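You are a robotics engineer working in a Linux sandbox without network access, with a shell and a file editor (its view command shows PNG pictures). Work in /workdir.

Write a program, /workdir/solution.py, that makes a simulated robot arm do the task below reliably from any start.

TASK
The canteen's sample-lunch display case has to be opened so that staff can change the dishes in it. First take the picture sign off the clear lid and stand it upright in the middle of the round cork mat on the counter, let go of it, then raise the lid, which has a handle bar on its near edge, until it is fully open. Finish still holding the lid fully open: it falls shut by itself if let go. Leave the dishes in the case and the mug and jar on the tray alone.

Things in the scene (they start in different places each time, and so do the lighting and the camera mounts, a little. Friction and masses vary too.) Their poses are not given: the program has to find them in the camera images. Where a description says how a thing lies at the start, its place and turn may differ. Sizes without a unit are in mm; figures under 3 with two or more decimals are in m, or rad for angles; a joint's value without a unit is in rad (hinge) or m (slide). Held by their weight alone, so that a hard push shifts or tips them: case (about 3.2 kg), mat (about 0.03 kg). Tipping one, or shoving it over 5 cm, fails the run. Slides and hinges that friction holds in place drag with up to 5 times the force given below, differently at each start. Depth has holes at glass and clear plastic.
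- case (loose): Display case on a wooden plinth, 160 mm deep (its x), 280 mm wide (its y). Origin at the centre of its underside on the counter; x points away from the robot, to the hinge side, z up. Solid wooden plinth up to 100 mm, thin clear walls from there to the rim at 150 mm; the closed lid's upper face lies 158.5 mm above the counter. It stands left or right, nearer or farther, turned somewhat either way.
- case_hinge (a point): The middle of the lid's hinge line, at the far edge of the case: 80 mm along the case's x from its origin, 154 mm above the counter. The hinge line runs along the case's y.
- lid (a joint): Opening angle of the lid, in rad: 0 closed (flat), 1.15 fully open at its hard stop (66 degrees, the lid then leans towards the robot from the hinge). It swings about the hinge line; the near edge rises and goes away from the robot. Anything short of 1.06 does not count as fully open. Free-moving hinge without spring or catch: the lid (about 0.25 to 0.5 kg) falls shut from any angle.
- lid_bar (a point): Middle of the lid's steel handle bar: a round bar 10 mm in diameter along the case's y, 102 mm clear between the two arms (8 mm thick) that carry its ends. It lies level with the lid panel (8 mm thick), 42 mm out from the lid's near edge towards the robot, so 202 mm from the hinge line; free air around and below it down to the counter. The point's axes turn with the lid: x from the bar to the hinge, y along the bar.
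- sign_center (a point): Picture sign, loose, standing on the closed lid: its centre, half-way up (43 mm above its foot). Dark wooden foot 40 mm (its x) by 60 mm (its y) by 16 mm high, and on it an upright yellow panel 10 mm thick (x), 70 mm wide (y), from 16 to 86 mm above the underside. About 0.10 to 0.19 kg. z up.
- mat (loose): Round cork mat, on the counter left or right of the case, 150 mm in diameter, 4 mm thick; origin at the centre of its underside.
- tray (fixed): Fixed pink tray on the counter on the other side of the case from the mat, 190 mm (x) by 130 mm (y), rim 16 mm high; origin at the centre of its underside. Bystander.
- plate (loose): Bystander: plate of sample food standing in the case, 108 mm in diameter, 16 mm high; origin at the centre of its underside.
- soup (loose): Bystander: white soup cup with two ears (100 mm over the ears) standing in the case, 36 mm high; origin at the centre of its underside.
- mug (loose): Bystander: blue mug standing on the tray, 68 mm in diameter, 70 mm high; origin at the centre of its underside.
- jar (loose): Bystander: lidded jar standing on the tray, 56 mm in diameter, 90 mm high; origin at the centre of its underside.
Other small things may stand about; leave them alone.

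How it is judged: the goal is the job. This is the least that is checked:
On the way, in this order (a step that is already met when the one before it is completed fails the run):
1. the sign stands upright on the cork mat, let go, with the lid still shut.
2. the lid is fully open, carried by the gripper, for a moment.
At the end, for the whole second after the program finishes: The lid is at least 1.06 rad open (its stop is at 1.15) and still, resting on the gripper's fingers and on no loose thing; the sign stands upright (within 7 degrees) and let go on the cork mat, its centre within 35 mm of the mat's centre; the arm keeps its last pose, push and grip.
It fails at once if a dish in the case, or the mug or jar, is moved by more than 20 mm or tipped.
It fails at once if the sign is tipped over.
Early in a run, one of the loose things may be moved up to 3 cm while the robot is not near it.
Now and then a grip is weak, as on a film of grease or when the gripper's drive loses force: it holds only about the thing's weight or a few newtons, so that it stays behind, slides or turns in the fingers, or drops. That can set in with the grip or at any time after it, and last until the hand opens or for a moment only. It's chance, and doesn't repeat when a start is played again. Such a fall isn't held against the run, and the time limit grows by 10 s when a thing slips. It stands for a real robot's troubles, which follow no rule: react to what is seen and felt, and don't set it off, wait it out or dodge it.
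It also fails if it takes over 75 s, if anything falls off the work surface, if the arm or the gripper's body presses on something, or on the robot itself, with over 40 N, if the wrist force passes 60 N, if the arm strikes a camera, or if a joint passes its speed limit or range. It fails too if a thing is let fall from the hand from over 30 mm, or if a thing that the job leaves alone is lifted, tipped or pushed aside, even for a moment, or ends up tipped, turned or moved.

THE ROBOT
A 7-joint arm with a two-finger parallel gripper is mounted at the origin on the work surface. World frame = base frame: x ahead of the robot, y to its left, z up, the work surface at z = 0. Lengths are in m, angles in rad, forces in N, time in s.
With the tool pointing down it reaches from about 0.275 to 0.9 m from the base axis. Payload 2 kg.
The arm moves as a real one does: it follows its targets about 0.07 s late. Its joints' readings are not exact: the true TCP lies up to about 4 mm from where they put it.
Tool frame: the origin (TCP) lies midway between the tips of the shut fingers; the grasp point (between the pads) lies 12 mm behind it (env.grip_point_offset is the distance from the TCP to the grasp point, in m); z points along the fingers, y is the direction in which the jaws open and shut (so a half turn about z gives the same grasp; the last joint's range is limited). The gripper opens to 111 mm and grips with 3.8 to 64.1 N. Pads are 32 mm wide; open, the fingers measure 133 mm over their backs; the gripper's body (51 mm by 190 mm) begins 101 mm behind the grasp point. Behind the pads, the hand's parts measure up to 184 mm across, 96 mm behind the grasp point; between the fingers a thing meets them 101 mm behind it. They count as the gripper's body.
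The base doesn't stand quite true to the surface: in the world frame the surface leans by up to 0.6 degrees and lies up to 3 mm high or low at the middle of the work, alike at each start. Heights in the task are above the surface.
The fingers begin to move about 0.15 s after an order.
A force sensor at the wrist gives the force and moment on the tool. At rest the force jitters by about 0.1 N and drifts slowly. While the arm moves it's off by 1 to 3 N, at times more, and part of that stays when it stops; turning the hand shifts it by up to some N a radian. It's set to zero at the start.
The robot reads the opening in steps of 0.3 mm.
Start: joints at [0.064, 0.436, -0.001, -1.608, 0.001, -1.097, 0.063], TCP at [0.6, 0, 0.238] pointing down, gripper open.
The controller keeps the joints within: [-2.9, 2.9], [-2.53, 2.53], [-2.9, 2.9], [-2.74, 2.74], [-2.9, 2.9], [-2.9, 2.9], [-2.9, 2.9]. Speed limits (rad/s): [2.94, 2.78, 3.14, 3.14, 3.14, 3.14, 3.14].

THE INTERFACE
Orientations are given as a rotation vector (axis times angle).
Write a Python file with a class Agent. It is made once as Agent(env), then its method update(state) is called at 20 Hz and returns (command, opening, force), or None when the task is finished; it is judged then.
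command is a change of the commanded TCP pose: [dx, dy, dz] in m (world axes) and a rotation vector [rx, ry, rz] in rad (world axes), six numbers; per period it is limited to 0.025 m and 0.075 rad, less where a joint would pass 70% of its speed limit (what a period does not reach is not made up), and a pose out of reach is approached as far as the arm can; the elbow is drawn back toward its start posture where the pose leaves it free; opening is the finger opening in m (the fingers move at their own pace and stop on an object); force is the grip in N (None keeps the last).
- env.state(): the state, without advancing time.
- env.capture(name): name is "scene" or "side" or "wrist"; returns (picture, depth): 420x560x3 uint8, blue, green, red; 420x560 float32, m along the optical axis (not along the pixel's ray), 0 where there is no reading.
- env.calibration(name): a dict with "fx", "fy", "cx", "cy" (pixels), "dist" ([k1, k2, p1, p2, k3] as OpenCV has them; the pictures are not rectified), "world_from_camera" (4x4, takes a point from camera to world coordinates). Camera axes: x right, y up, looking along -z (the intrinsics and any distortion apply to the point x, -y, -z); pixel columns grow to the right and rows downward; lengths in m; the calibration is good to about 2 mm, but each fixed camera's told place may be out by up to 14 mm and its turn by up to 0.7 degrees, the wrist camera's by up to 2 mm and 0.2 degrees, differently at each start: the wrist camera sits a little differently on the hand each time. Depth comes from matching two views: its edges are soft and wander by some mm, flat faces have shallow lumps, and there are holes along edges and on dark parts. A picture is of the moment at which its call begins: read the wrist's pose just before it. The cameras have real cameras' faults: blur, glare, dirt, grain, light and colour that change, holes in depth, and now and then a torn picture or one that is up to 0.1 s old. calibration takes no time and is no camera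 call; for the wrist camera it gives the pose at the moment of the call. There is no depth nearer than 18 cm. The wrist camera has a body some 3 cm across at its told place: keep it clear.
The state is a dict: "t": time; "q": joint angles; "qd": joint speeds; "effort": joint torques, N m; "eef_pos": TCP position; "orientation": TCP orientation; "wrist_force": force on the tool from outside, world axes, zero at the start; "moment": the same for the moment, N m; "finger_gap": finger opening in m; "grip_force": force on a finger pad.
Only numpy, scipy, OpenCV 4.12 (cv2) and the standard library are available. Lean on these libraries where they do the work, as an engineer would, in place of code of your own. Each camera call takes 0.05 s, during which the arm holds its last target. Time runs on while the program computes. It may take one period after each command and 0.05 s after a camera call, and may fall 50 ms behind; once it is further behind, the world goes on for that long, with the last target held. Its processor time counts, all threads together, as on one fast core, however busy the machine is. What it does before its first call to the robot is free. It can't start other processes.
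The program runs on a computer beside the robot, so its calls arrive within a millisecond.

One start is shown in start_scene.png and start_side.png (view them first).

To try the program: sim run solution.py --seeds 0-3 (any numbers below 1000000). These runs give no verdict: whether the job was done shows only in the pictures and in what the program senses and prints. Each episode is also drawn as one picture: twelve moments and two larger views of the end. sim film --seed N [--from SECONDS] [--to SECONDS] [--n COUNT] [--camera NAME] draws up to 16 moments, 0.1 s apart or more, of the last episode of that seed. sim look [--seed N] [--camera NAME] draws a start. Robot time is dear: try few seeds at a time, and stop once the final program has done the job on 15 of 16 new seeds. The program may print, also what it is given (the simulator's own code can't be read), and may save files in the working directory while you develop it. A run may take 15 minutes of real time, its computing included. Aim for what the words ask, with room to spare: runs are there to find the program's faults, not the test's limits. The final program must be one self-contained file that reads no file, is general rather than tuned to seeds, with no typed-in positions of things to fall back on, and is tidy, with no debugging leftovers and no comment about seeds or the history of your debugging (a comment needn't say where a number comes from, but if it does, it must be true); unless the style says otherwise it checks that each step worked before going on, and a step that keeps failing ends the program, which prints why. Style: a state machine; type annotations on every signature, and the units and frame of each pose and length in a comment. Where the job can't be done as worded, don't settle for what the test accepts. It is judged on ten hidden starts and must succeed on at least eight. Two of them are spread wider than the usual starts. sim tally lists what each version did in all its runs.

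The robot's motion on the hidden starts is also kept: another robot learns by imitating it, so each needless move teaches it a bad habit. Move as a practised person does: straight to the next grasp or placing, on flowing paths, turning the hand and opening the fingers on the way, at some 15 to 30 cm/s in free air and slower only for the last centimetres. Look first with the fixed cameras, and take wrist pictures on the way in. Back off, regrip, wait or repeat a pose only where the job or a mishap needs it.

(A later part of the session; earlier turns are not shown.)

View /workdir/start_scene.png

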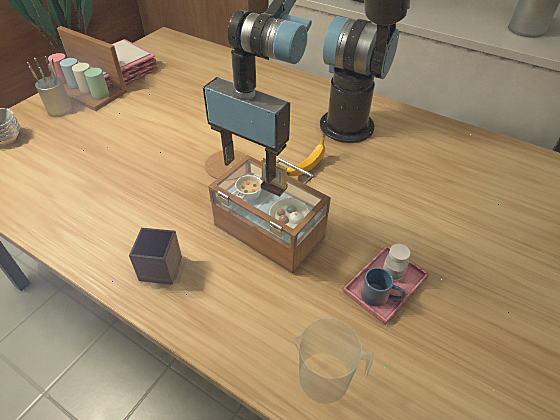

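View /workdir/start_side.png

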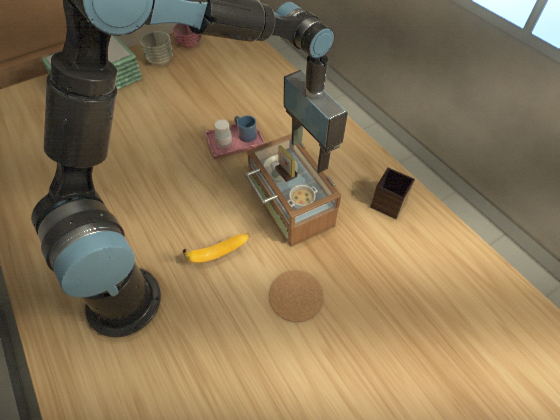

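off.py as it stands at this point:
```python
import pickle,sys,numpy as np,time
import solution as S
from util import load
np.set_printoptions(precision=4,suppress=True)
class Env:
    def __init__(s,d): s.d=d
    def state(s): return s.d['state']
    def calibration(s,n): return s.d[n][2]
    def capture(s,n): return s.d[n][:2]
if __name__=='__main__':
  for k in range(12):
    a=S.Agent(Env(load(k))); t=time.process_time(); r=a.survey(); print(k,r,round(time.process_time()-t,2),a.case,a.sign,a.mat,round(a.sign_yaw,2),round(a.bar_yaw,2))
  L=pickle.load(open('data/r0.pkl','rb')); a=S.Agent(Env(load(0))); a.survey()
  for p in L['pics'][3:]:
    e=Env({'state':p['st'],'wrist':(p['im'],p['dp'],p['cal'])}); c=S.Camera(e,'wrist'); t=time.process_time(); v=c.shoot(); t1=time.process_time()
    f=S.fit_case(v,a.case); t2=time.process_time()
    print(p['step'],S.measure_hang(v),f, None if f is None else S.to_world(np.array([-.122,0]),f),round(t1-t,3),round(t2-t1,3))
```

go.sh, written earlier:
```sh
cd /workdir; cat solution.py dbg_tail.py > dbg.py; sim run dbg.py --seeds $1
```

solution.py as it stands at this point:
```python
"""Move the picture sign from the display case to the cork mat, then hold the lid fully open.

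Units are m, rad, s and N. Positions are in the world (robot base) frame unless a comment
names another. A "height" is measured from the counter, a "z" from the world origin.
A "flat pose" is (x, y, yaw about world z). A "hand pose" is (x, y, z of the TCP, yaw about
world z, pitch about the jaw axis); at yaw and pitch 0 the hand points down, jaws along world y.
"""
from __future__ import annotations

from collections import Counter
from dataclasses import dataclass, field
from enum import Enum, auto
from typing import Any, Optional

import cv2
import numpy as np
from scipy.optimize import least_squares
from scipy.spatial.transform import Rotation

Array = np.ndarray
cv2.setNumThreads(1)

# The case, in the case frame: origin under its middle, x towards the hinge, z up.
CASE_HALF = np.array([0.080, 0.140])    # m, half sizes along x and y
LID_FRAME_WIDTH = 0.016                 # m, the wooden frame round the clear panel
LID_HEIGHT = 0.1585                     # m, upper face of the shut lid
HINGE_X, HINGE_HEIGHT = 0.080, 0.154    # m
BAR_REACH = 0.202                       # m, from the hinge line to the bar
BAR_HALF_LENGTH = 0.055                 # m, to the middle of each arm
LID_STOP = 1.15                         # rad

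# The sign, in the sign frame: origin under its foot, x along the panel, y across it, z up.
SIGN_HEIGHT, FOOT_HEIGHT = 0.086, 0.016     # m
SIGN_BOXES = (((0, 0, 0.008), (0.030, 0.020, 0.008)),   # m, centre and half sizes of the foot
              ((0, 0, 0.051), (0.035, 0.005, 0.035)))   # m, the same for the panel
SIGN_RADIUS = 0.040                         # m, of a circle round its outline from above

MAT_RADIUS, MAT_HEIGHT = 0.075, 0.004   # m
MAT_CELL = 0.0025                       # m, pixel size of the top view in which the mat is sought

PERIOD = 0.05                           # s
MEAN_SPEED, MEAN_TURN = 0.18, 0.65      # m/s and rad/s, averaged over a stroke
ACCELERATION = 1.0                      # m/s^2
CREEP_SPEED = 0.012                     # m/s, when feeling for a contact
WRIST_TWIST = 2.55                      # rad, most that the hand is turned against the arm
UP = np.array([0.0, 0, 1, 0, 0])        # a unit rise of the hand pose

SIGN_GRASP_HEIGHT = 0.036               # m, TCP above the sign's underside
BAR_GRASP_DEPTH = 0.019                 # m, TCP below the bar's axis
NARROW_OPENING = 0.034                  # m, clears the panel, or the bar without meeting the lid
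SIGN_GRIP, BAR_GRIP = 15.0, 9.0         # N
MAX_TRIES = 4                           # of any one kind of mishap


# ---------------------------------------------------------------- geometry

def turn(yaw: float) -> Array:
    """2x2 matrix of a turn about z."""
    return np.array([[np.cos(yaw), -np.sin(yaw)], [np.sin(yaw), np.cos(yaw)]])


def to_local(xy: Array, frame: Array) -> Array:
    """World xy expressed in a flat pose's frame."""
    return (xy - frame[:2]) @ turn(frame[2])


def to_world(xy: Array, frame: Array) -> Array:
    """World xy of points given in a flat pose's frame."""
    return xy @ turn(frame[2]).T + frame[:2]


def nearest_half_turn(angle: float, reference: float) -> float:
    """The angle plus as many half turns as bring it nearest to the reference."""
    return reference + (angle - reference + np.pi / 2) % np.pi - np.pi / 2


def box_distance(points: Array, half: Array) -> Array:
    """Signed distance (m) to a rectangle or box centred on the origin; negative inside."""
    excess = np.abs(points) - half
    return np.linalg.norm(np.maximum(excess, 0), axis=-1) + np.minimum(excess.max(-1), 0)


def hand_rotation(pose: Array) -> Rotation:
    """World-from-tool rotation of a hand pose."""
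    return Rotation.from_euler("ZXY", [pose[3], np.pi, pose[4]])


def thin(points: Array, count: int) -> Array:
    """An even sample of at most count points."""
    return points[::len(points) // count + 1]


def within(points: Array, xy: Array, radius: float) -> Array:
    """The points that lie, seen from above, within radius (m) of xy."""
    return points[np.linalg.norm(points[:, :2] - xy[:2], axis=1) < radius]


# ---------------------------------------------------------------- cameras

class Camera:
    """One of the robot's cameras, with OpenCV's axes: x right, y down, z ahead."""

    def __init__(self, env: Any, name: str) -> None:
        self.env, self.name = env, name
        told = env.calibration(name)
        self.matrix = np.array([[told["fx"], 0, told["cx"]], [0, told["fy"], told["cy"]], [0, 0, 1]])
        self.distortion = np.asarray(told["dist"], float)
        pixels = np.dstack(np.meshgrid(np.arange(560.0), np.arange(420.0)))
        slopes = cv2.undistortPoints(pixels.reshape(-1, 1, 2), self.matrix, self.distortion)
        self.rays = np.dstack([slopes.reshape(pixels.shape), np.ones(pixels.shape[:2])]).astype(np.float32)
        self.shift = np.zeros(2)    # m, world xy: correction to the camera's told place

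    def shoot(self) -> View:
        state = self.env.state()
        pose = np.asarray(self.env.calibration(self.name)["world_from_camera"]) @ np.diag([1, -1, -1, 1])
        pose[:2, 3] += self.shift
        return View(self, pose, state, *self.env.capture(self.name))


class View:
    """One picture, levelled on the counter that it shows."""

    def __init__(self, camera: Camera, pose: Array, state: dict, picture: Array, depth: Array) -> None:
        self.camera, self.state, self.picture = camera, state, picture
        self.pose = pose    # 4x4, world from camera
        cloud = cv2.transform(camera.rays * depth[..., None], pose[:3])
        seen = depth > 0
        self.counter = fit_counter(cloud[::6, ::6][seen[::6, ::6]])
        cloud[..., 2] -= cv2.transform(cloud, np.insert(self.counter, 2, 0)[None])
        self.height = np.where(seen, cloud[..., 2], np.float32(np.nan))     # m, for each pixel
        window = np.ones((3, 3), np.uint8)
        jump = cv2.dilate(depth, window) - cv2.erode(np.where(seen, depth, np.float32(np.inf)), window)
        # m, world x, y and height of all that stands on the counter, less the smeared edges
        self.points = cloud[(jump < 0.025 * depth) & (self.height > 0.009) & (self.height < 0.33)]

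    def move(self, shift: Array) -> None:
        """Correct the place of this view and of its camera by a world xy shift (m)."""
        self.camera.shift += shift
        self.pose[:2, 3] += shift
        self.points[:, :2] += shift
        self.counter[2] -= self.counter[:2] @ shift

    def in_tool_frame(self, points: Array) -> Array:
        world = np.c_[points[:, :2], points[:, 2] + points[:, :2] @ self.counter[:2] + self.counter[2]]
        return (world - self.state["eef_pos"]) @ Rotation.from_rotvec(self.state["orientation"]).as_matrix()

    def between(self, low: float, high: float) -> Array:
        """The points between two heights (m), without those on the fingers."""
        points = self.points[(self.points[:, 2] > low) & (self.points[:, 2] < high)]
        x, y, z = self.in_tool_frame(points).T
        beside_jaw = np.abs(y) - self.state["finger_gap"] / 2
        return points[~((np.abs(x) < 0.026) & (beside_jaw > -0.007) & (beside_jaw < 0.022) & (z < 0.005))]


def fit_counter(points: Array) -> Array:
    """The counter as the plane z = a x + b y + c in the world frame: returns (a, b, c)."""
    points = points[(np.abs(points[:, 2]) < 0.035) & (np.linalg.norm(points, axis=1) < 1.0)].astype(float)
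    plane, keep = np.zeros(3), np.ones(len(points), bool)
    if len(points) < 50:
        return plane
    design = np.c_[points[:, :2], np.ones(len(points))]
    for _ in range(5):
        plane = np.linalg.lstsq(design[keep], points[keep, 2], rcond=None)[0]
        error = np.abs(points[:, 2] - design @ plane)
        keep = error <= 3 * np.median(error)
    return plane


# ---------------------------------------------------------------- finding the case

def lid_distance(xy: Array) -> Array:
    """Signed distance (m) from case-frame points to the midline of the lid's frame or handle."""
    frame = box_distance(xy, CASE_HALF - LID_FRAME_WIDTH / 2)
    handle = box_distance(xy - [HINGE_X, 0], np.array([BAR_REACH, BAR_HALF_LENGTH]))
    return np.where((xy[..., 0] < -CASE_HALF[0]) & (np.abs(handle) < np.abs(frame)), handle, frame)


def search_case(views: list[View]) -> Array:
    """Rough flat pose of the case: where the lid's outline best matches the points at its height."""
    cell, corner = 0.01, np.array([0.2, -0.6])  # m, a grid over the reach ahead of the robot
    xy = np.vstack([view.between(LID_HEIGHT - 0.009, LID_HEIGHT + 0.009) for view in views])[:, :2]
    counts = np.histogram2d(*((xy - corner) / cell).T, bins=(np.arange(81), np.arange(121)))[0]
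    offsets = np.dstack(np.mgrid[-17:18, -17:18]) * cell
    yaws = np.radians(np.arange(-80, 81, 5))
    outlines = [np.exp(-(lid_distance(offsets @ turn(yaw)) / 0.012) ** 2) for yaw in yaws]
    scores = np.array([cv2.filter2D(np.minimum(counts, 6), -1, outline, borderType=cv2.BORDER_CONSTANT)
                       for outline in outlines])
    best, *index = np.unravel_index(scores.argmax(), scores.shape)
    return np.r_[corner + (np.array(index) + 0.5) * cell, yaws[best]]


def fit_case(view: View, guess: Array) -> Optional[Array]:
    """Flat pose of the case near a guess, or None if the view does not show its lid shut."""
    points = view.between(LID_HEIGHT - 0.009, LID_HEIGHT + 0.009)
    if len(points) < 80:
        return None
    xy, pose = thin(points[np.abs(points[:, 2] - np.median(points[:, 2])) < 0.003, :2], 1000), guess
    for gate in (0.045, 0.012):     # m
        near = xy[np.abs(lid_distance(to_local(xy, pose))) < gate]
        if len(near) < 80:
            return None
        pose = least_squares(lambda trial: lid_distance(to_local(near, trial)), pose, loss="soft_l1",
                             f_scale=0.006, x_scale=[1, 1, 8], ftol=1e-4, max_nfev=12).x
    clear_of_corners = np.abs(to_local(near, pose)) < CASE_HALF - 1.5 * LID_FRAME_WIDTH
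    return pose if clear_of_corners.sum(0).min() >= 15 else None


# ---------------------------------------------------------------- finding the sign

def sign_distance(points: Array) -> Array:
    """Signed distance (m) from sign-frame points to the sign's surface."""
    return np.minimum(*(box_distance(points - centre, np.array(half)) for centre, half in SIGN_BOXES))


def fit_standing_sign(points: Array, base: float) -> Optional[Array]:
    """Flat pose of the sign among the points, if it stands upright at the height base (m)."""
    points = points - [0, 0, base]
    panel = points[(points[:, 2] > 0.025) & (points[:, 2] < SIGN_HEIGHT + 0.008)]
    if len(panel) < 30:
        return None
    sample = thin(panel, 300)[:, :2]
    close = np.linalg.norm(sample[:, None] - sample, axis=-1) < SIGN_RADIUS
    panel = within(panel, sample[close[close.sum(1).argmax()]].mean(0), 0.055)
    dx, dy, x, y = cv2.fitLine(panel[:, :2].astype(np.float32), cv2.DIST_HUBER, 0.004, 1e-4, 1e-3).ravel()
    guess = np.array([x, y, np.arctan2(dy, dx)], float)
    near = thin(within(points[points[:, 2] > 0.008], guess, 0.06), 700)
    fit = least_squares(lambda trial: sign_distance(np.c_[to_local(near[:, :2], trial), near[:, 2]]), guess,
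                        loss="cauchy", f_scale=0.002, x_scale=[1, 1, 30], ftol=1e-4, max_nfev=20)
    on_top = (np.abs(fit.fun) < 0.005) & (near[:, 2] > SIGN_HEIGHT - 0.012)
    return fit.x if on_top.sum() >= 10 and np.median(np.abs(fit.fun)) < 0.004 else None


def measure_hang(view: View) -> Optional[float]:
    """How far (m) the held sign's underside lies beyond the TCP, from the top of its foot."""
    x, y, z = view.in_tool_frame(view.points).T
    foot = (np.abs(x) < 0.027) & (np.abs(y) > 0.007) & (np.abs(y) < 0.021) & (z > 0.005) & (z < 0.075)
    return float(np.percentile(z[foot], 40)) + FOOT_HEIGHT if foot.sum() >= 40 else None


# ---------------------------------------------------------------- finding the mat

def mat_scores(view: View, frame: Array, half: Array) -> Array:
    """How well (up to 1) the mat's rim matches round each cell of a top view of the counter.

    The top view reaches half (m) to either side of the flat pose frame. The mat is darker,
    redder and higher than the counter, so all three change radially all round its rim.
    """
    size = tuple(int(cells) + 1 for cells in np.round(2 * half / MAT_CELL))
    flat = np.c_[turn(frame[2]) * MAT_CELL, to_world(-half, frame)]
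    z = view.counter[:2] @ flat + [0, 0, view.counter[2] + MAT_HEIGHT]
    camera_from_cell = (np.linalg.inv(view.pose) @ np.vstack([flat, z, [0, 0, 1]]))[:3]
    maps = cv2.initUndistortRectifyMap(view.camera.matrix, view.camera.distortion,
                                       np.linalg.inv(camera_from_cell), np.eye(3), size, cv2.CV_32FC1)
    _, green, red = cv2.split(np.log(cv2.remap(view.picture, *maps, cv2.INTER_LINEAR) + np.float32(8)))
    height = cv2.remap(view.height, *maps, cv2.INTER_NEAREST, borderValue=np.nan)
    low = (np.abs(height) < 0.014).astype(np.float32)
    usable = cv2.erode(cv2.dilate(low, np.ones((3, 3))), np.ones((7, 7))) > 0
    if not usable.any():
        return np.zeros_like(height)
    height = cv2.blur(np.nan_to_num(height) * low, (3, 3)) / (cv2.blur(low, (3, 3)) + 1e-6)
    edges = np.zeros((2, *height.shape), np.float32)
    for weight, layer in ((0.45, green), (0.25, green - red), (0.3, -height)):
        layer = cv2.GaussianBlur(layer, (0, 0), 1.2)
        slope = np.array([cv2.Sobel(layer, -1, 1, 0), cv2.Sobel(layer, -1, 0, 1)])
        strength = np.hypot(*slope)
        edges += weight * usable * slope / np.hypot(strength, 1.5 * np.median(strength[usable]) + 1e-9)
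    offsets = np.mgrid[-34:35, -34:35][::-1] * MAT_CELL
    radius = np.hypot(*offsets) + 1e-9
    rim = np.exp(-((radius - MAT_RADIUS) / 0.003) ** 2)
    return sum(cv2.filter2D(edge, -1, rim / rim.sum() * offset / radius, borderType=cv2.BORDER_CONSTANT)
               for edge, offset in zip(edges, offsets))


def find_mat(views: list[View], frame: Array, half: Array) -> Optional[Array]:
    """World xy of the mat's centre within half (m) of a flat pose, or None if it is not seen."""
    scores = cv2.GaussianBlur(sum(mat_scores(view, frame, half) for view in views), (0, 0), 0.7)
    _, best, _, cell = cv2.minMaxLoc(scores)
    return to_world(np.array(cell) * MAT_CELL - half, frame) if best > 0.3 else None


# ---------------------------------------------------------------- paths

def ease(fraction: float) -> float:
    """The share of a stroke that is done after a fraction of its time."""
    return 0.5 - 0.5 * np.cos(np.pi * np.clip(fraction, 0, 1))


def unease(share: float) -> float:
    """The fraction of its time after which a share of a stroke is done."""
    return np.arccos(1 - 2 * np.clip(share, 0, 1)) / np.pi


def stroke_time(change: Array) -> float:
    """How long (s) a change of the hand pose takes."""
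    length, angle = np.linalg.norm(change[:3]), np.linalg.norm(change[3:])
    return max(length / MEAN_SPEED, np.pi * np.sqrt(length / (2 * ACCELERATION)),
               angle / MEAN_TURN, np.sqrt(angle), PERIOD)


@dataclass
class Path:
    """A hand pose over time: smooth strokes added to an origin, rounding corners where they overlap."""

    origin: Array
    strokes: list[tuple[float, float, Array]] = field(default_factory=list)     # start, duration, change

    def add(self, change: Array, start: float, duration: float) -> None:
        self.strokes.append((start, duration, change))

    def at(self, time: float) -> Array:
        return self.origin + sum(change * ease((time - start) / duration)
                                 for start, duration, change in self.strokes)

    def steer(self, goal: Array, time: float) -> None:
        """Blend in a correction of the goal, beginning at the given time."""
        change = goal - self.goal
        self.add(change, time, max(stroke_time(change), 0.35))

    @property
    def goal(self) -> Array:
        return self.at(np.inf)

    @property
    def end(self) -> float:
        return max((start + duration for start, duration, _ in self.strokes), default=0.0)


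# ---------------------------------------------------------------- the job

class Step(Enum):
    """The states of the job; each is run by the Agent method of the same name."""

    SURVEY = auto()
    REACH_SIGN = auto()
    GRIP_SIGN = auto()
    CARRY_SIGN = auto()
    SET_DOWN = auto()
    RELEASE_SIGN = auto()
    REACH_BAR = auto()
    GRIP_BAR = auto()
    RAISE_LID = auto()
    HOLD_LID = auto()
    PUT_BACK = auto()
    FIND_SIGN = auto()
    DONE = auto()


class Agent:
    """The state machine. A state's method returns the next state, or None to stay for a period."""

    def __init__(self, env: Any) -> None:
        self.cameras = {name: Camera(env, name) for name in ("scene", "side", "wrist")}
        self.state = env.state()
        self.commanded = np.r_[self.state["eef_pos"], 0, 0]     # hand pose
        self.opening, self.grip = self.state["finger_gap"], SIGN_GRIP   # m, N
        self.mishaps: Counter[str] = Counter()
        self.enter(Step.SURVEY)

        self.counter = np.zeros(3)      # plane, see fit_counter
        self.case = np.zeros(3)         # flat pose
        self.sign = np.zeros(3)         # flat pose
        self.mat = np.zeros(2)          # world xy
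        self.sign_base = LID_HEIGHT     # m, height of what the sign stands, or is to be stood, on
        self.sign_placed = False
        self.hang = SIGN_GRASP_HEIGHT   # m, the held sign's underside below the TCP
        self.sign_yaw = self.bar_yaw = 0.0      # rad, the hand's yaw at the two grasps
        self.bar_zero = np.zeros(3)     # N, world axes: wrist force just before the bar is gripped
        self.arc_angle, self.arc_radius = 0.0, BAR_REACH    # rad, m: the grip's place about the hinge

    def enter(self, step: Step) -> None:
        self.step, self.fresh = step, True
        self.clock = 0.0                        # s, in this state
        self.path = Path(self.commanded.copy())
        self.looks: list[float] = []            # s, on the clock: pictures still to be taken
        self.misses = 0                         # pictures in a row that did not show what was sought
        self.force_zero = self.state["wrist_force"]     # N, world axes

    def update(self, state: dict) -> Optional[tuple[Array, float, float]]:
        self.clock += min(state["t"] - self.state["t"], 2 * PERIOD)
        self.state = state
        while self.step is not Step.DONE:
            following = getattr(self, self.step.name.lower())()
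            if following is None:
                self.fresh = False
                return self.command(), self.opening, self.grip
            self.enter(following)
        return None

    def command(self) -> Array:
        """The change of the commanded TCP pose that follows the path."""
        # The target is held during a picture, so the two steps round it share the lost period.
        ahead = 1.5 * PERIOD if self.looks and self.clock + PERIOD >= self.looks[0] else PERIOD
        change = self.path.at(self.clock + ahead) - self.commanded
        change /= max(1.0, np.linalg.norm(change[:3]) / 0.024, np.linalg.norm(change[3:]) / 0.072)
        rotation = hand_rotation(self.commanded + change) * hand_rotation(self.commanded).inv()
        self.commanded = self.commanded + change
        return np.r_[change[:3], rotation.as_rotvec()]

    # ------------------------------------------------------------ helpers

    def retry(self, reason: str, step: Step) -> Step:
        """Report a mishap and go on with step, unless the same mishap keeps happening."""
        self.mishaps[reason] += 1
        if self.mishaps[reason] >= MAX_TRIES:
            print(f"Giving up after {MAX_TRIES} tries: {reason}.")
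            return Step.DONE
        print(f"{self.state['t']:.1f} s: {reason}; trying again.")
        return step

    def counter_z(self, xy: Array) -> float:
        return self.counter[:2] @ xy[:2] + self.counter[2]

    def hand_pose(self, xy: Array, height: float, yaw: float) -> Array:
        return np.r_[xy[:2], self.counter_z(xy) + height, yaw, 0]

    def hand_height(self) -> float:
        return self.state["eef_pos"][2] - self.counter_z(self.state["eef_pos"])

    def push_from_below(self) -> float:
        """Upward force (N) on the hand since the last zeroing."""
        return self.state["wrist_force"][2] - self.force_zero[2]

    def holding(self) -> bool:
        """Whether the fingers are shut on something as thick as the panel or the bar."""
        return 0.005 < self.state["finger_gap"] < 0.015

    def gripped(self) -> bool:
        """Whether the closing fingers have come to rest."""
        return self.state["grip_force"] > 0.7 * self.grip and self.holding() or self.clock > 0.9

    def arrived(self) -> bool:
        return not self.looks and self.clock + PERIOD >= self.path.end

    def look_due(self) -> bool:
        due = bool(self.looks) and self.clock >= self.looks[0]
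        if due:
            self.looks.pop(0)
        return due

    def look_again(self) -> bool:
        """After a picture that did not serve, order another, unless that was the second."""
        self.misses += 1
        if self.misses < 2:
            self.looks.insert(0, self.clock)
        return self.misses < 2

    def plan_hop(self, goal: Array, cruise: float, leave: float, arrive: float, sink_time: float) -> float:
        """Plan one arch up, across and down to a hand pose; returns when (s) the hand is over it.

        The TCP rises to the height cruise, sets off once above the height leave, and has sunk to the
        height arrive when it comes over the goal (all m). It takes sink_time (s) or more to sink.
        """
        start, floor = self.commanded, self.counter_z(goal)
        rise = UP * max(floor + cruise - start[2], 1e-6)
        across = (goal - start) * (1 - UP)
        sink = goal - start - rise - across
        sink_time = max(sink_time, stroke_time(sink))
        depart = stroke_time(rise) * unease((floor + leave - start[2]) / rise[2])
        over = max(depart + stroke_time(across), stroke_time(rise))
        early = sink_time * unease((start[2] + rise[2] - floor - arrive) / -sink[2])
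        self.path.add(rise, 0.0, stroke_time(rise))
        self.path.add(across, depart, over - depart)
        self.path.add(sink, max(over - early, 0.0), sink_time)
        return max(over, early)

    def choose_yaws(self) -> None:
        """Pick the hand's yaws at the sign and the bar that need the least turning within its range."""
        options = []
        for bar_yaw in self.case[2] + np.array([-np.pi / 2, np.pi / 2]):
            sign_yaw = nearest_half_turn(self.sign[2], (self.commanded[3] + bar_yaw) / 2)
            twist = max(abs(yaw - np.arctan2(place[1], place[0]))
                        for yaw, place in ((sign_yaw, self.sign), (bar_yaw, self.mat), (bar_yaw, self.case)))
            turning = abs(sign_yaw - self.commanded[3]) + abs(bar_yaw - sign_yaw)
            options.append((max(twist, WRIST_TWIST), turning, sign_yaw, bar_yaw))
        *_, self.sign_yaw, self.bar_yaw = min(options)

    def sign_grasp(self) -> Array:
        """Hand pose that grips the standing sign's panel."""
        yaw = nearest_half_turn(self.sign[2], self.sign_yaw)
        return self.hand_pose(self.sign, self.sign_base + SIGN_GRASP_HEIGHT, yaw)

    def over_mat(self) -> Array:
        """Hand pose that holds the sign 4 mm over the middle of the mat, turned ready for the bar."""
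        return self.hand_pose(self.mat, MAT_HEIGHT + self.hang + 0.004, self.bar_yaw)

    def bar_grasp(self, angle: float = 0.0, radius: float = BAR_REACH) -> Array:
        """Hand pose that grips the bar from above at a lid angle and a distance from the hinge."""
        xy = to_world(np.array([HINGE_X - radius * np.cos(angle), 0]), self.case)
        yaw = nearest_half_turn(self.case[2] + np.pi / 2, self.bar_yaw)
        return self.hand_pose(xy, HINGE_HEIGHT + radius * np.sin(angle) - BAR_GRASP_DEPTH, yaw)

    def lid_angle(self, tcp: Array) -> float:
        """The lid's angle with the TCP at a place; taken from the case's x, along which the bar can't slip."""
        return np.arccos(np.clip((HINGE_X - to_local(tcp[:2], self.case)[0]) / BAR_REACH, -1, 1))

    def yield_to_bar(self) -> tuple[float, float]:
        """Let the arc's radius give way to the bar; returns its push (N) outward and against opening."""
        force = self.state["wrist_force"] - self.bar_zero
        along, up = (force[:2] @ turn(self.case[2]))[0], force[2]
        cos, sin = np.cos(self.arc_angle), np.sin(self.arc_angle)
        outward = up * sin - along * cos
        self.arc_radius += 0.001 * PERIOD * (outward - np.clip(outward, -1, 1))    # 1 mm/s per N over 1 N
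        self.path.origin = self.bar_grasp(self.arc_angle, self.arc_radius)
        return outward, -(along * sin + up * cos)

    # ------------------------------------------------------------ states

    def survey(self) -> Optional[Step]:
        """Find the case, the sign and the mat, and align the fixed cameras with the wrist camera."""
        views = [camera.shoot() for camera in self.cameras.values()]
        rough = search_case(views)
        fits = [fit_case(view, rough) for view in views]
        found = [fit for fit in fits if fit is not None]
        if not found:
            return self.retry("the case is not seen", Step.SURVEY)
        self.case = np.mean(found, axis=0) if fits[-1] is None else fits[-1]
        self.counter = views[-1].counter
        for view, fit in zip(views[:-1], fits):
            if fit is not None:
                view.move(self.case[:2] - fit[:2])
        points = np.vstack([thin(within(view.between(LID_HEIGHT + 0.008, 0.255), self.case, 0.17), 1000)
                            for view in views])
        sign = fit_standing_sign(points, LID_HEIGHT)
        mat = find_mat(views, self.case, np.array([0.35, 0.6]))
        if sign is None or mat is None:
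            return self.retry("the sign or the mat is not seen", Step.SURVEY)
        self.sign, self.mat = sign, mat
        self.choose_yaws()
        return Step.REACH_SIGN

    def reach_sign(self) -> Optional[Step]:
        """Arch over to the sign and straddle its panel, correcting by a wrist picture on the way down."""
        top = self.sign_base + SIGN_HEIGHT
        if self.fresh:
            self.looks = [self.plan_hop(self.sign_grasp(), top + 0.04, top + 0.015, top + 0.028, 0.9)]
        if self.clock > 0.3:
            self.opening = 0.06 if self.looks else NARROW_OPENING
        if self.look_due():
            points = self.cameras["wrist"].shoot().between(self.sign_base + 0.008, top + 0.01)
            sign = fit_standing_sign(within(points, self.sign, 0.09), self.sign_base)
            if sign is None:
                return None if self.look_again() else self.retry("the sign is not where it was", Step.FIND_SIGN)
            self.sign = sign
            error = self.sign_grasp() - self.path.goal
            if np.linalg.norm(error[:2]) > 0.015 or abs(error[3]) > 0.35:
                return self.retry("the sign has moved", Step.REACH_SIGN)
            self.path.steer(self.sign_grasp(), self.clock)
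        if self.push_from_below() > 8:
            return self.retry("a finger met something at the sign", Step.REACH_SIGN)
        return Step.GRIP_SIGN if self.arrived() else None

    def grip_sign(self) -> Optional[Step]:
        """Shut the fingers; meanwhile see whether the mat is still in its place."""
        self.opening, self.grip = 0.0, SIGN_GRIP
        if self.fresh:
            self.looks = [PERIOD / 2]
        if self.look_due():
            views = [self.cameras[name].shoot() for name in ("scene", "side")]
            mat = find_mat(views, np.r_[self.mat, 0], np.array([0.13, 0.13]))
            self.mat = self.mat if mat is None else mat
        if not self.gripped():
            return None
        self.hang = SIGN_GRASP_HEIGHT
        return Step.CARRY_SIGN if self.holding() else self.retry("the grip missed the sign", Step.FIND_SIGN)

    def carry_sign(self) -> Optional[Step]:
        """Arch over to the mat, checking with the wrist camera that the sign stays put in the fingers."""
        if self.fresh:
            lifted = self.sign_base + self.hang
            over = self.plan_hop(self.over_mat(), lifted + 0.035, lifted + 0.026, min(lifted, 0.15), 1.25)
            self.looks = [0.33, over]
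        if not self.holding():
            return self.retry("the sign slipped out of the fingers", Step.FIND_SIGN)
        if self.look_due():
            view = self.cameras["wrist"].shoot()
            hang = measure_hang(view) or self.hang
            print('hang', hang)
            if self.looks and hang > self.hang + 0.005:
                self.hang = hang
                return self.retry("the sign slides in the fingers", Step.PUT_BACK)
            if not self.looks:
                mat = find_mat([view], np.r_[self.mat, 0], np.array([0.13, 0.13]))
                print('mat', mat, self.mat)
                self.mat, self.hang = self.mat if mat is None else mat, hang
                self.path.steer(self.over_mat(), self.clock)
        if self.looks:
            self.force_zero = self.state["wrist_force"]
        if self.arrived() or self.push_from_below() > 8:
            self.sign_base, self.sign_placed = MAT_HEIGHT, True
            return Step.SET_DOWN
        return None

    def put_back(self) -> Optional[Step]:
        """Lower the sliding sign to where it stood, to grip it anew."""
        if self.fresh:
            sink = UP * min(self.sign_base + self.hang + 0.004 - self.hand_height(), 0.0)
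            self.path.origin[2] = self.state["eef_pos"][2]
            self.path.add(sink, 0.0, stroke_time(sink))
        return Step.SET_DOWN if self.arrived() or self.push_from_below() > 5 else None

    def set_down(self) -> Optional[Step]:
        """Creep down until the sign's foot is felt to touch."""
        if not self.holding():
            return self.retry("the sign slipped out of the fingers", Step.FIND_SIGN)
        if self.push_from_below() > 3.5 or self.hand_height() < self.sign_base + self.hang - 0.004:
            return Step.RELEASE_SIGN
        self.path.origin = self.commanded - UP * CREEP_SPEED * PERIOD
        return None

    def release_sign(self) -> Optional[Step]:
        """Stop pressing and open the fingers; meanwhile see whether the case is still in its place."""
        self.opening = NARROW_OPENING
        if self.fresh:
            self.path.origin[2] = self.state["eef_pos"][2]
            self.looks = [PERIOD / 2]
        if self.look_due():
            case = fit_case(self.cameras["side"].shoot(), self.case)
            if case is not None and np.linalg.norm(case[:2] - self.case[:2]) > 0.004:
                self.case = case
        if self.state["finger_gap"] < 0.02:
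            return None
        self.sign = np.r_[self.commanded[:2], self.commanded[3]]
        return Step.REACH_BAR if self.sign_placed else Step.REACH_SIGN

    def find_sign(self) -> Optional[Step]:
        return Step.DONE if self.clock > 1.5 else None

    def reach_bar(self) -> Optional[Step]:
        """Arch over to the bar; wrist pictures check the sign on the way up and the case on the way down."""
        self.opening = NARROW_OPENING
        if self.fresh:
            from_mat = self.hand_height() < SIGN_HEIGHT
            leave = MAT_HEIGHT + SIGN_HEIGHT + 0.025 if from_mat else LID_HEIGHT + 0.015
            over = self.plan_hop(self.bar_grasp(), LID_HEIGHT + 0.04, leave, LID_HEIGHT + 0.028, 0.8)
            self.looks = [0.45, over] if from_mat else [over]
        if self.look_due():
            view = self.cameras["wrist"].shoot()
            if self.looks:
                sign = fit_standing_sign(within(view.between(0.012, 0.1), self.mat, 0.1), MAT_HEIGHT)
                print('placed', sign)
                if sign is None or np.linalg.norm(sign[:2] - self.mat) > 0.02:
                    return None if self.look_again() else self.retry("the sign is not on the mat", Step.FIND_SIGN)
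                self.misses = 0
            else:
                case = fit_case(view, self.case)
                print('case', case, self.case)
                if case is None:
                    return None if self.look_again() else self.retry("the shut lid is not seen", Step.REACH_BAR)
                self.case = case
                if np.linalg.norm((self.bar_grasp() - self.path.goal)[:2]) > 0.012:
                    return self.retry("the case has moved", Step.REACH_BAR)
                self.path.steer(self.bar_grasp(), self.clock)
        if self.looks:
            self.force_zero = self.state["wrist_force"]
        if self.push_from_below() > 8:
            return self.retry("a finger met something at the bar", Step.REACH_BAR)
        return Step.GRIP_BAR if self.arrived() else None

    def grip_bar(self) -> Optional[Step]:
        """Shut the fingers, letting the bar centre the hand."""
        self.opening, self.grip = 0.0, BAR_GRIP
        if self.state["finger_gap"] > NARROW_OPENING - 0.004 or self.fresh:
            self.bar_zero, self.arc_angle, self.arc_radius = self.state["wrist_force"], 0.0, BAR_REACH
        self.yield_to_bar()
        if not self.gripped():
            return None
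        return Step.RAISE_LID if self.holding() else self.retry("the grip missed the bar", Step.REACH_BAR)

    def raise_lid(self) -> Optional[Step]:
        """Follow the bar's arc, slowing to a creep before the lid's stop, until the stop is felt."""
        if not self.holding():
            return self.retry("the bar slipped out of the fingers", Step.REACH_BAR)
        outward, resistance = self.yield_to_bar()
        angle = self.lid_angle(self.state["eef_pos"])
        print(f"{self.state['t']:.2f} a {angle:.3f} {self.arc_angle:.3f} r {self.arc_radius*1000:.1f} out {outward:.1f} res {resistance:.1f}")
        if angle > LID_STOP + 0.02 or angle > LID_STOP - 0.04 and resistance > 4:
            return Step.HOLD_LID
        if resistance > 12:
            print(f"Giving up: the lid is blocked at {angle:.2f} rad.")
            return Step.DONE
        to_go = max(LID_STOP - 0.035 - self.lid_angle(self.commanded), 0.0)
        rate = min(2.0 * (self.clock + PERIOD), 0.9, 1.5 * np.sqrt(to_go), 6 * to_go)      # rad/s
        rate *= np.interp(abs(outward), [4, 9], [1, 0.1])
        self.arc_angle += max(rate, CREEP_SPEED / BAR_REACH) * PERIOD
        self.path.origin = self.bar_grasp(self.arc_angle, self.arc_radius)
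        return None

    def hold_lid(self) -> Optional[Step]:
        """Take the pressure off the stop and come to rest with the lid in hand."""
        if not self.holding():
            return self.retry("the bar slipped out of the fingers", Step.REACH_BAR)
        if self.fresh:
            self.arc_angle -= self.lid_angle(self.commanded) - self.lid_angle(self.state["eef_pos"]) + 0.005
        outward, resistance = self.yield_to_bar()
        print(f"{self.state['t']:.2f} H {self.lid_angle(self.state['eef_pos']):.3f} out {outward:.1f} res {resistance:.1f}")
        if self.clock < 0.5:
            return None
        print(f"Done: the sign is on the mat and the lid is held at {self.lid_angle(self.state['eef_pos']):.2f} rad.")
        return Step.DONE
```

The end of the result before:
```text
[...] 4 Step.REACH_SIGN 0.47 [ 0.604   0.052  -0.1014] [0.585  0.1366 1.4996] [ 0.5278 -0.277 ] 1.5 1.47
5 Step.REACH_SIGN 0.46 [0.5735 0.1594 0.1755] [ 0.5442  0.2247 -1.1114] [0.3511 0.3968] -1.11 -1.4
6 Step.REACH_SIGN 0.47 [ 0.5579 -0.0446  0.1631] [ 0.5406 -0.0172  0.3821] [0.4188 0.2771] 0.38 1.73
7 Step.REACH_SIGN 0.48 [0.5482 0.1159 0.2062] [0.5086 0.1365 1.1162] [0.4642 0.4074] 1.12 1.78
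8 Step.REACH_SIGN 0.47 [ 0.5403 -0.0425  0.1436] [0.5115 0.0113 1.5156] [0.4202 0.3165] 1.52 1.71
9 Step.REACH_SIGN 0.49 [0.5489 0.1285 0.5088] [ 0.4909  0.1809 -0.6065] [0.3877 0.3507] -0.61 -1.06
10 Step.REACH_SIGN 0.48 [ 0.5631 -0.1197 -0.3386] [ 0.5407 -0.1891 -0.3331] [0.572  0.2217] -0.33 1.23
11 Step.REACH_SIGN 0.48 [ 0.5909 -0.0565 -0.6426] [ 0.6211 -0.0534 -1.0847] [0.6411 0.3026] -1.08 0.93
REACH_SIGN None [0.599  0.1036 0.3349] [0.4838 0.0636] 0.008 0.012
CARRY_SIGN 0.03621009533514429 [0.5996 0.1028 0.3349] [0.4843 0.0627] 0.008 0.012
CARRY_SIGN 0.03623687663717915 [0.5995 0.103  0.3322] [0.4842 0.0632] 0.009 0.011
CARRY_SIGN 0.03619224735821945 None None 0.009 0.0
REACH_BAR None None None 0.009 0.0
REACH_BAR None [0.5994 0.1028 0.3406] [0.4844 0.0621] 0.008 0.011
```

```bash
cd /workdir; python3 - <<'E'
s=open('solution.py').read()
a=s.index('def find_mat('); b=s.index('# ---------------------------------------------------------------- paths')
s=s[:a]+'''def find_mat(views: list[View], frame: Array, half: Array) -> Optional[Array]:
    """World xy of the bare mat's centre within half (m) of a flat pose, or None if it is not seen."""
    scores = np.linalg.norm([np.maximum(mat_scores(view, frame, half), 0) for view in views], axis=0)
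    standing = np.vstack([view.between(0.025, 0.08) for view in views])
    columns, rows = ((to_local(standing[:, :2], frame) + half) / MAT_CELL).T
    counts = np.histogram2d(rows, columns, bins=[np.arange(cells + 1) for cells in scores.shape])[0]
    scores[cv2.boxFilter(counts, -1, (37, 37), normalize=False) > 40] = 0
    _, best, _, cell = cv2.minMaxLoc(cv2.GaussianBlur(scores, (0, 0), 0.7))
    B = scores.copy(); cv2.circle(B, cell, 16, 0, -1); print('mat score', round(best, 2), round(B.max(), 2))
    return to_world(np.array(cell) * MAT_CELL - half, frame) if best > 0.35 else None


'''+s[b:]
open('solution.py','w').write(s)
E
python3 off.py | head -24; bash go.sh 0-1 
```

```text
mat score 1.1 0.33
0 Step.REACH_SIGN 0.5 [0.6    0.1037 0.3354] [0.5978 0.1288 0.0676] [ 0.6452 -0.193 ] 0.07 -1.24
mat score 0.95 0.29
1 Step.REACH_SIGN 0.5 [0.5936 0.0031 0.3401] [ 0.629  -0.0334  1.3395] [ 0.5615 -0.4008] 1.34 1.91
mat score 1.27 0.28
2 Step.REACH_SIGN 0.49 [0.6079 0.0615 0.1175] [0.5935 0.1154 0.1013] [ 0.5703 -0.2601] 0.1 -1.45
mat score 1.12 0.35
3 Step.REACH_SIGN 0.5 [0.5775 0.0262 0.1733] [ 0.576   0.1099 -0.142 ] [ 0.5718 -0.2895] -0.14 -1.4
mat score 1.07 0.28
4 Step.REACH_SIGN 0.5 [ 0.604   0.052  -0.1014] [0.585  0.1366 1.4996] [ 0.5278 -0.277 ] 1.5 1.47
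mat score 0.94 0.41
5 Step.REACH_SIGN 0.48 [0.5735 0.1594 0.1755] [ 0.5442  0.2247 -1.1114] [0.3511 0.3968] -1.11 -1.4
mat score 1.03 0.31
6 Step.REACH_SIGN 0.51 [ 0.5579 -0.0446  0.1631] [ 0.5406 -0.0172  0.3821] [0.4188 0.2771] 0.38 1.73
mat score 0.73 0.34
7 Step.REACH_SIGN 0.5 [0.5482 0.1159 0.2062] [0.5086 0.1365 1.1162] [0.4642 0.4074] 1.12 1.78
mat score 0.8 0.28
8 Step.REACH_SIGN 0.5 [ 0.5403 -0.0425  0.1436] [0.5115 0.0113 1.5156] [0.4202 0.3165] 1.52 1.71
mat score 0.93 0.28
9 Step.REACH_SIGN 0.61 [0.5489 0.1285 0.5088] [ 0.4909  0.1809 -0.6065] [0.3877 0.3507] -0.61 -1.06
mat score 0.58 0.25
10 Step.REACH_SIGN 0.5 [ 0.5631 -0.1197 -0.3386] [ 0.5407 -0.1891 -0.3331] [ 0.378  -0.3594] -0.33 1.23
mat score 0.9 0.33
11 Step.REACH_SIGN 0.49 [ 0.5909 -0.0565 -0.6426] [ 0.6211 -0.0534 -1.0847] [0.6411 0.3026] -1.08 0.93
seed 0: ran (13.72 s, 0.17 s of it while the program computed)
  peaks (forces smoothed over 0.04 s; joint_speed as a share of its limit): {'wrist_N': 13.67, 'joint_speed': 0.21}
  printed:
    data/r2.pkl
    mat score 1.09 0.28
    mat score 0.8 0.18
    hang 0.03634012928810879
    hang 0.036339885272118275
    mat score 0.58 0.17
    mat [ 0.6499 -0.2159] [ 0.6424 -0.1909]
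    placed [ 0.6546 -0.2302 -1.2563]
    case [0.5987 0.1028 0.343 ] [0.6001 0.1034 0.3341]
    8.88 a 0.122 0.000 r 202.2 out 2.8 res 2.3
    8.93 a 0.120 0.005 r 202.1 out -3.0 res 2.4
    8.97 a 0.119 0.015 r 201.9 out -4.4 res 2.4
    9.03 a 0.119 0.029 r 201.7 out -4.8 res 2.4
    9.07 a 0.120 0.046 r 201.6 out -4.3 res 2.6
    9.12 a 0.123 0.070 r 201.4 out -4.6 res 2.4
    9.18 a 0.131 0.097 r 201.2 out -4.4 res 2.7
    9.22 a 0.144 0.129 r 201.1 out -3.8 res 3.2
    9.28 a 0.163 0.169 r 200.9 out -4.3 res 2.5
    9.32 a 0.191 0.212 r 200.7 out -4.6 res 2.9
    9.38 a 0.226 0.252 r 200.6 out -3.5 res 2.4
    9.43 a 0.264 0.297 r 200.5 out -3.4 res 1.7
    9.47 a 0.306 0.342 r 200.3 out -4.3 res 2.1
    9.53 a 0.349 0.384 r 200.1 out -4.5 res 2.4
    9.57 a 0.392 0.425 r 200.0 out -4.3 res 2.1
    9.62 a 0.432 0.468 r 199.8 out -4.2 res 1.4
    9.68 a 0.470 0.512 r 199.7 out -3.0 res 1.5
    9.72 a 0.510 0.557 r 199.6 out -2.8 res 2.8
    9.78 a 0.550 0.602 r 199.6 out -2.0 res 2.4
    9.82 a 0.592 0.647 r 199.5 out -2.2 res 2.4
    9.88 a 0.636 0.692 r 199.5 out -1.2 res 2.4
    9.93 a 0.681 0.737 r 199.5 out -1.7 res 2.4
    9.97 a 0.725 0.782 r 199.5 out -0.7 res 2.8
    10.03 a 0.769 0.824 r 199.5 out -1.2 res 2.5
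    10.07 a 0.810 0.864 r 199.5 out 0.8 res 1.8
    10.12 a 0.848 0.901 r 199.5 out 2.3 res 1.7
    10.18 a 0.882 0.935 r 199.7 out 4.8 res 2.2
    10.22 a 0.914 0.961 r 200.0 out 7.2 res 2.4
    10.28 a 0.942 0.973 r 200.4 out 8.3 res 2.1
    10.32 a 0.961 0.979 r 200.8 out 9.9 res 0.6
    10.38 a 0.970 0.982 r 201.2 out 7.5 res 1.5
    10.43 a 0.974 0.992 r 201.2 out 2.4 res 2.0
    10.47 a 0.982 1.018 r 201.1 out -3.4 res 2.8
    10.53 a 1.003 1.041 r 200.9 out -5.6 res 2.4
    10.57 a 1.030 1.056 r 200.9 out -0.7 res 1.1
    10.62 a 1.050 1.073 r 201.1 out 6.1 res 1.3
    10.68 a 1.064 1.080 r 201.7 out 12.9 res 0.6
    10.72 a 1.072 1.083 r 202.4 out 14.4 res 0.9
    10.78 a 1.077 1.086 r 202.9 out 11.3 res 1.8
    10.82 a 1.081 1.089 r 203.2 out 6.0 res 1.7
    10.88 a 1.084 1.094 r 203.2 out 2.0 res 2.2
    10.93 a 1.090 1.101 r 203.1 out -3.8 res 2.1
    10.97 a 1.098 1.106 r 202.9 out -5.6 res 1.3
    11.03 a 1.105 1.109 r 202.7 out -4.1 res 1.2
    11.07 a 1.108 1.112 r 202.7 out -1.5 res 1.6
    11.12 a 1.109 1.115 r 202.7 out 0.5 res 1.9
    11.18 a 1.111 1.118 r 202.7 out 0.8 res 2.2
    11.22 a 1.114 1.121 r 202.7 out 0.9 res 2.0
    11.28 a 1.118 1.124 r 202.7 out 0.3 res 2.2
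    11.32 a 1.121 1.127 r 202.7 out 0.1 res 2.2
    11.38 a 1.125 1.130 r 202.7 out 0.3 res 2.0
    11.43 a 1.127 1.133 r 202.7 out 0.4 res 2.0
    11.47 a 1.130 1.136 r 202.7 out 0.8 res 1.9
    11.53 a 1.133 1.139 r 202.7 out 1.4 res 1.8
    11.57 a 1.136 1.142 r 202.7 out 1.8 res 1.7
    11.62 a 1.139 1.145 r 202.8 out 2.3 res 1.7
    11.68 a 1.142 1.148 r 202.8 out 2.0 res 1.7
    11.72 a 1.145 1.151 r 202.9 out 1.7 res 1.4
    11.78 a 1.148 1.154 r 202.9 out 1.3 res 1.5
    11.82 a 1.151 1.157 r 202.9 out 1.1 res 2.0
    11.88 a 1.151 1.160 r 202.9 out -0.4 res 3.7
    11.93 a 1.151 1.163 r 202.9 out 0.5 res 4.5
    11.93 H 1.151 out 0.5 res 4.5
    11.97 H 1.151 out 4.3 res 3.4
    12.03 H 1.149 out 10.4 res 1.0
    12.07 H 1.147 out 3.7 res 0.9
    12.12 H 1.147 out -0.8 res 1.2
    12.18 H 1.148 out -1.1 res 1.1
    12.22 H 1.148 out -0.1 res 0.7
    12.28 H 1.148 out 0.6 res 0.9
    12.32 H 1.148 out 1.3 res 1.0
    12.38 H 1.148 out 2.0 res 1.2
    12.43 H 1.148 out 2.0 res 1.4
    Done: the sign is on the mat and the lid is held at 1.15 rad.
seed 1: ran (15.8 s, 0.2 s of it while the program computed)
  peaks (forces smoothed over 0.04 s; joint_speed as a share of its limit): {'wrist_N': 14.51, 'joint_speed': 0.32}
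  printed:
    data/r1.pkl
    mat score 0.94 0.32
    mat score 0.87 0.33
    hang 0.03605219625499878
    hang 0.03592569617243379
    mat score 0.51 0.21
    mat [ 0.5866 -0.4159] [ 0.5841 -0.4109]
    placed [ 0.5795 -0.4016 -1.2688]
    case [ 0.5918 -0.0031  0.3401] [0.5936 0.0029 0.3404]
    10.70 a 0.150 0.000 r 201.5 out 2.0 res 3.1
    10.75 a 0.148 0.005 r 201.4 out -3.2 res 2.6
    10.80 a 0.148 0.015 r 201.2 out -4.7 res 2.5
    10.85 a 0.147 0.028 r 201.0 out -5.5 res 2.3
    10.90 a 0.148 0.043 r 200.8 out -5.4 res 2.3
    10.95 a 0.150 0.061 r 200.6 out -5.0 res 2.3
    11.00 a 0.155 0.086 r 200.4 out -5.0 res 2.7
    11.05 a 0.164 0.115 r 200.2 out -4.7 res 2.3
    11.10 a 0.178 0.150 r 200.0 out -4.8 res 2.9
    11.15 a 0.199 0.188 r 199.8 out -5.2 res 2.9
    11.20 a 0.227 0.224 r 199.6 out -3.9 res 2.2
    11.25 a 0.258 0.269 r 199.5 out -4.8 res 2.3
    11.30 a 0.294 0.307 r 199.3 out -4.2 res 2.3
    11.35 a 0.331 0.351 r 199.1 out -4.9 res 2.3
    11.40 a 0.370 0.388 r 198.9 out -5.4 res 2.7
    11.45 a 0.408 0.422 r 198.7 out -5.1 res 2.0
    11.50 a 0.442 0.458 r 198.5 out -5.2 res 2.3
    11.55 a 0.475 0.494 r 198.3 out -4.5 res 1.9
    11.60 a 0.507 0.535 r 198.1 out -4.6 res 3.1
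    11.65 a 0.542 0.575 r 197.9 out -4.8 res 2.7
    11.70 a 0.579 0.613 r 197.8 out -3.8 res 2.9
    11.75 a 0.615 0.658 r 197.6 out -3.7 res 2.6
    11.80 a 0.656 0.703 r 197.5 out -4.0 res 2.3
    11.85 a 0.699 0.748 r 197.4 out -2.4 res 2.0
    11.90 a 0.743 0.792 r 197.4 out -1.7 res 1.3
    11.95 a 0.784 0.833 r 197.4 out -1.0 res 1.2
    12.00 a 0.824 0.871 r 197.4 out -0.1 res 2.0
    12.05 a 0.859 0.907 r 197.4 out 2.0 res 1.6
    12.10 a 0.892 0.940 r 197.5 out 2.8 res 1.8
    12.15 a 0.923 0.969 r 197.7 out 5.2 res 2.2
    12.20 a 0.951 0.991 r 198.1 out 7.6 res 1.6
    12.25 a 0.974 0.999 r 198.5 out 9.6 res 1.4
    12.30 a 0.989 1.002 r 198.9 out 9.2 res 0.4
    12.35 a 0.994 1.005 r 199.2 out 6.7 res 1.6
    12.40 a 0.998 1.018 r 199.3 out 2.2 res 2.4
    12.45 a 1.007 1.040 r 199.0 out -5.5 res 2.6
    12.50 a 1.024 1.054 r 198.8 out -5.1 res 1.8
    12.55 a 1.043 1.067 r 198.8 out -0.4 res 0.9
    12.60 a 1.056 1.079 r 199.0 out 5.1 res 1.5
    12.65 a 1.066 1.085 r 199.3 out 7.0 res 1.0
    12.70 a 1.074 1.088 r 199.7 out 7.7 res 1.3
    12.75 a 1.079 1.091 r 199.9 out 6.3 res 2.0
    12.80 a 1.082 1.094 r 200.0 out 2.7 res 2.1
    12.85 a 1.087 1.099 r 200.0 out -0.6 res 1.8
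    12.90 a 1.091 1.102 r 199.9 out -2.9 res 1.2
    12.95 a 1.095 1.105 r 199.9 out -1.5 res 1.4
    13.00 a 1.098 1.108 r 199.9 out 0.2 res 1.6
    13.05 a 1.101 1.111 r 199.9 out 1.0 res 1.8
    13.10 a 1.104 1.114 r 199.9 out 1.9 res 1.8
    13.15 a 1.107 1.117 r 200.0 out 2.2 res 1.8
    13.20 a 1.110 1.120 r 200.1 out 2.3 res 1.9
    13.25 a 1.113 1.123 r 200.1 out 1.6 res 1.4
    13.30 a 1.116 1.126 r 200.1 out 1.3 res 1.4
    13.35 a 1.119 1.129 r 200.1 out 1.2 res 1.4
    13.40 a 1.122 1.132 r 200.2 out 1.7 res 1.6
    13.45 a 1.125 1.135 r 200.2 out 2.1 res 1.4
    13.50 a 1.128 1.138 r 200.2 out 1.4 res 1.6
    13.55 a 1.131 1.141 r 200.2 out 1.1 res 1.4
    13.60 a 1.134 1.144 r 200.2 out 1.1 res 1.7
    13.65 a 1.137 1.147 r 200.2 out 1.0 res 1.5
    13.70 a 1.140 1.150 r 200.2 out 1.0 res 1.8
    13.75 a 1.142 1.153 r 200.3 out 1.6 res 1.5
    13.80 a 1.145 1.156 r 200.3 out 1.6 res 1.4
    13.85 a 1.148 1.159 r 200.3 out 0.7 res 1.7
    13.90 a 1.151 1.162 r 200.3 out 0.9 res 1.8
    13.95 a 1.154 1.165 r 200.3 out 1.1 res 1.9
    14.00 a 1.155 1.168 r 200.3 out -0.1 res 4.1
    14.00 H 1.155 out -0.0 res 4.1
    14.05 H 1.155 out 5.4 res 1.4
    14.10 H 1.150 out 10.4 res 0.8
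    14.15 H 1.143 out 2.8 res 1.2
    14.20 H 1.142 out -0.9 res 1.3
    14.25 H 1.143 out -0.6 res 0.8
    14.30 H 1.143 out -0.8 res 0.8
    14.35 H 1.143 out -1.2 res 0.9
    14.40 H 1.143 out -1.6 res 1.0
    14.45 H 1.143 out -1.8 res 1.2
    14.50 H 1.143 out -2.1 res 1.2
    Done: the sign is on the mat and the lid is held at 1.14 rad.
seed 0 drawn, picture: /workdir/pics/film_15_0.png
seed 1 drawn, picture: /workdir/pics/film_15_1.png
2 run
```

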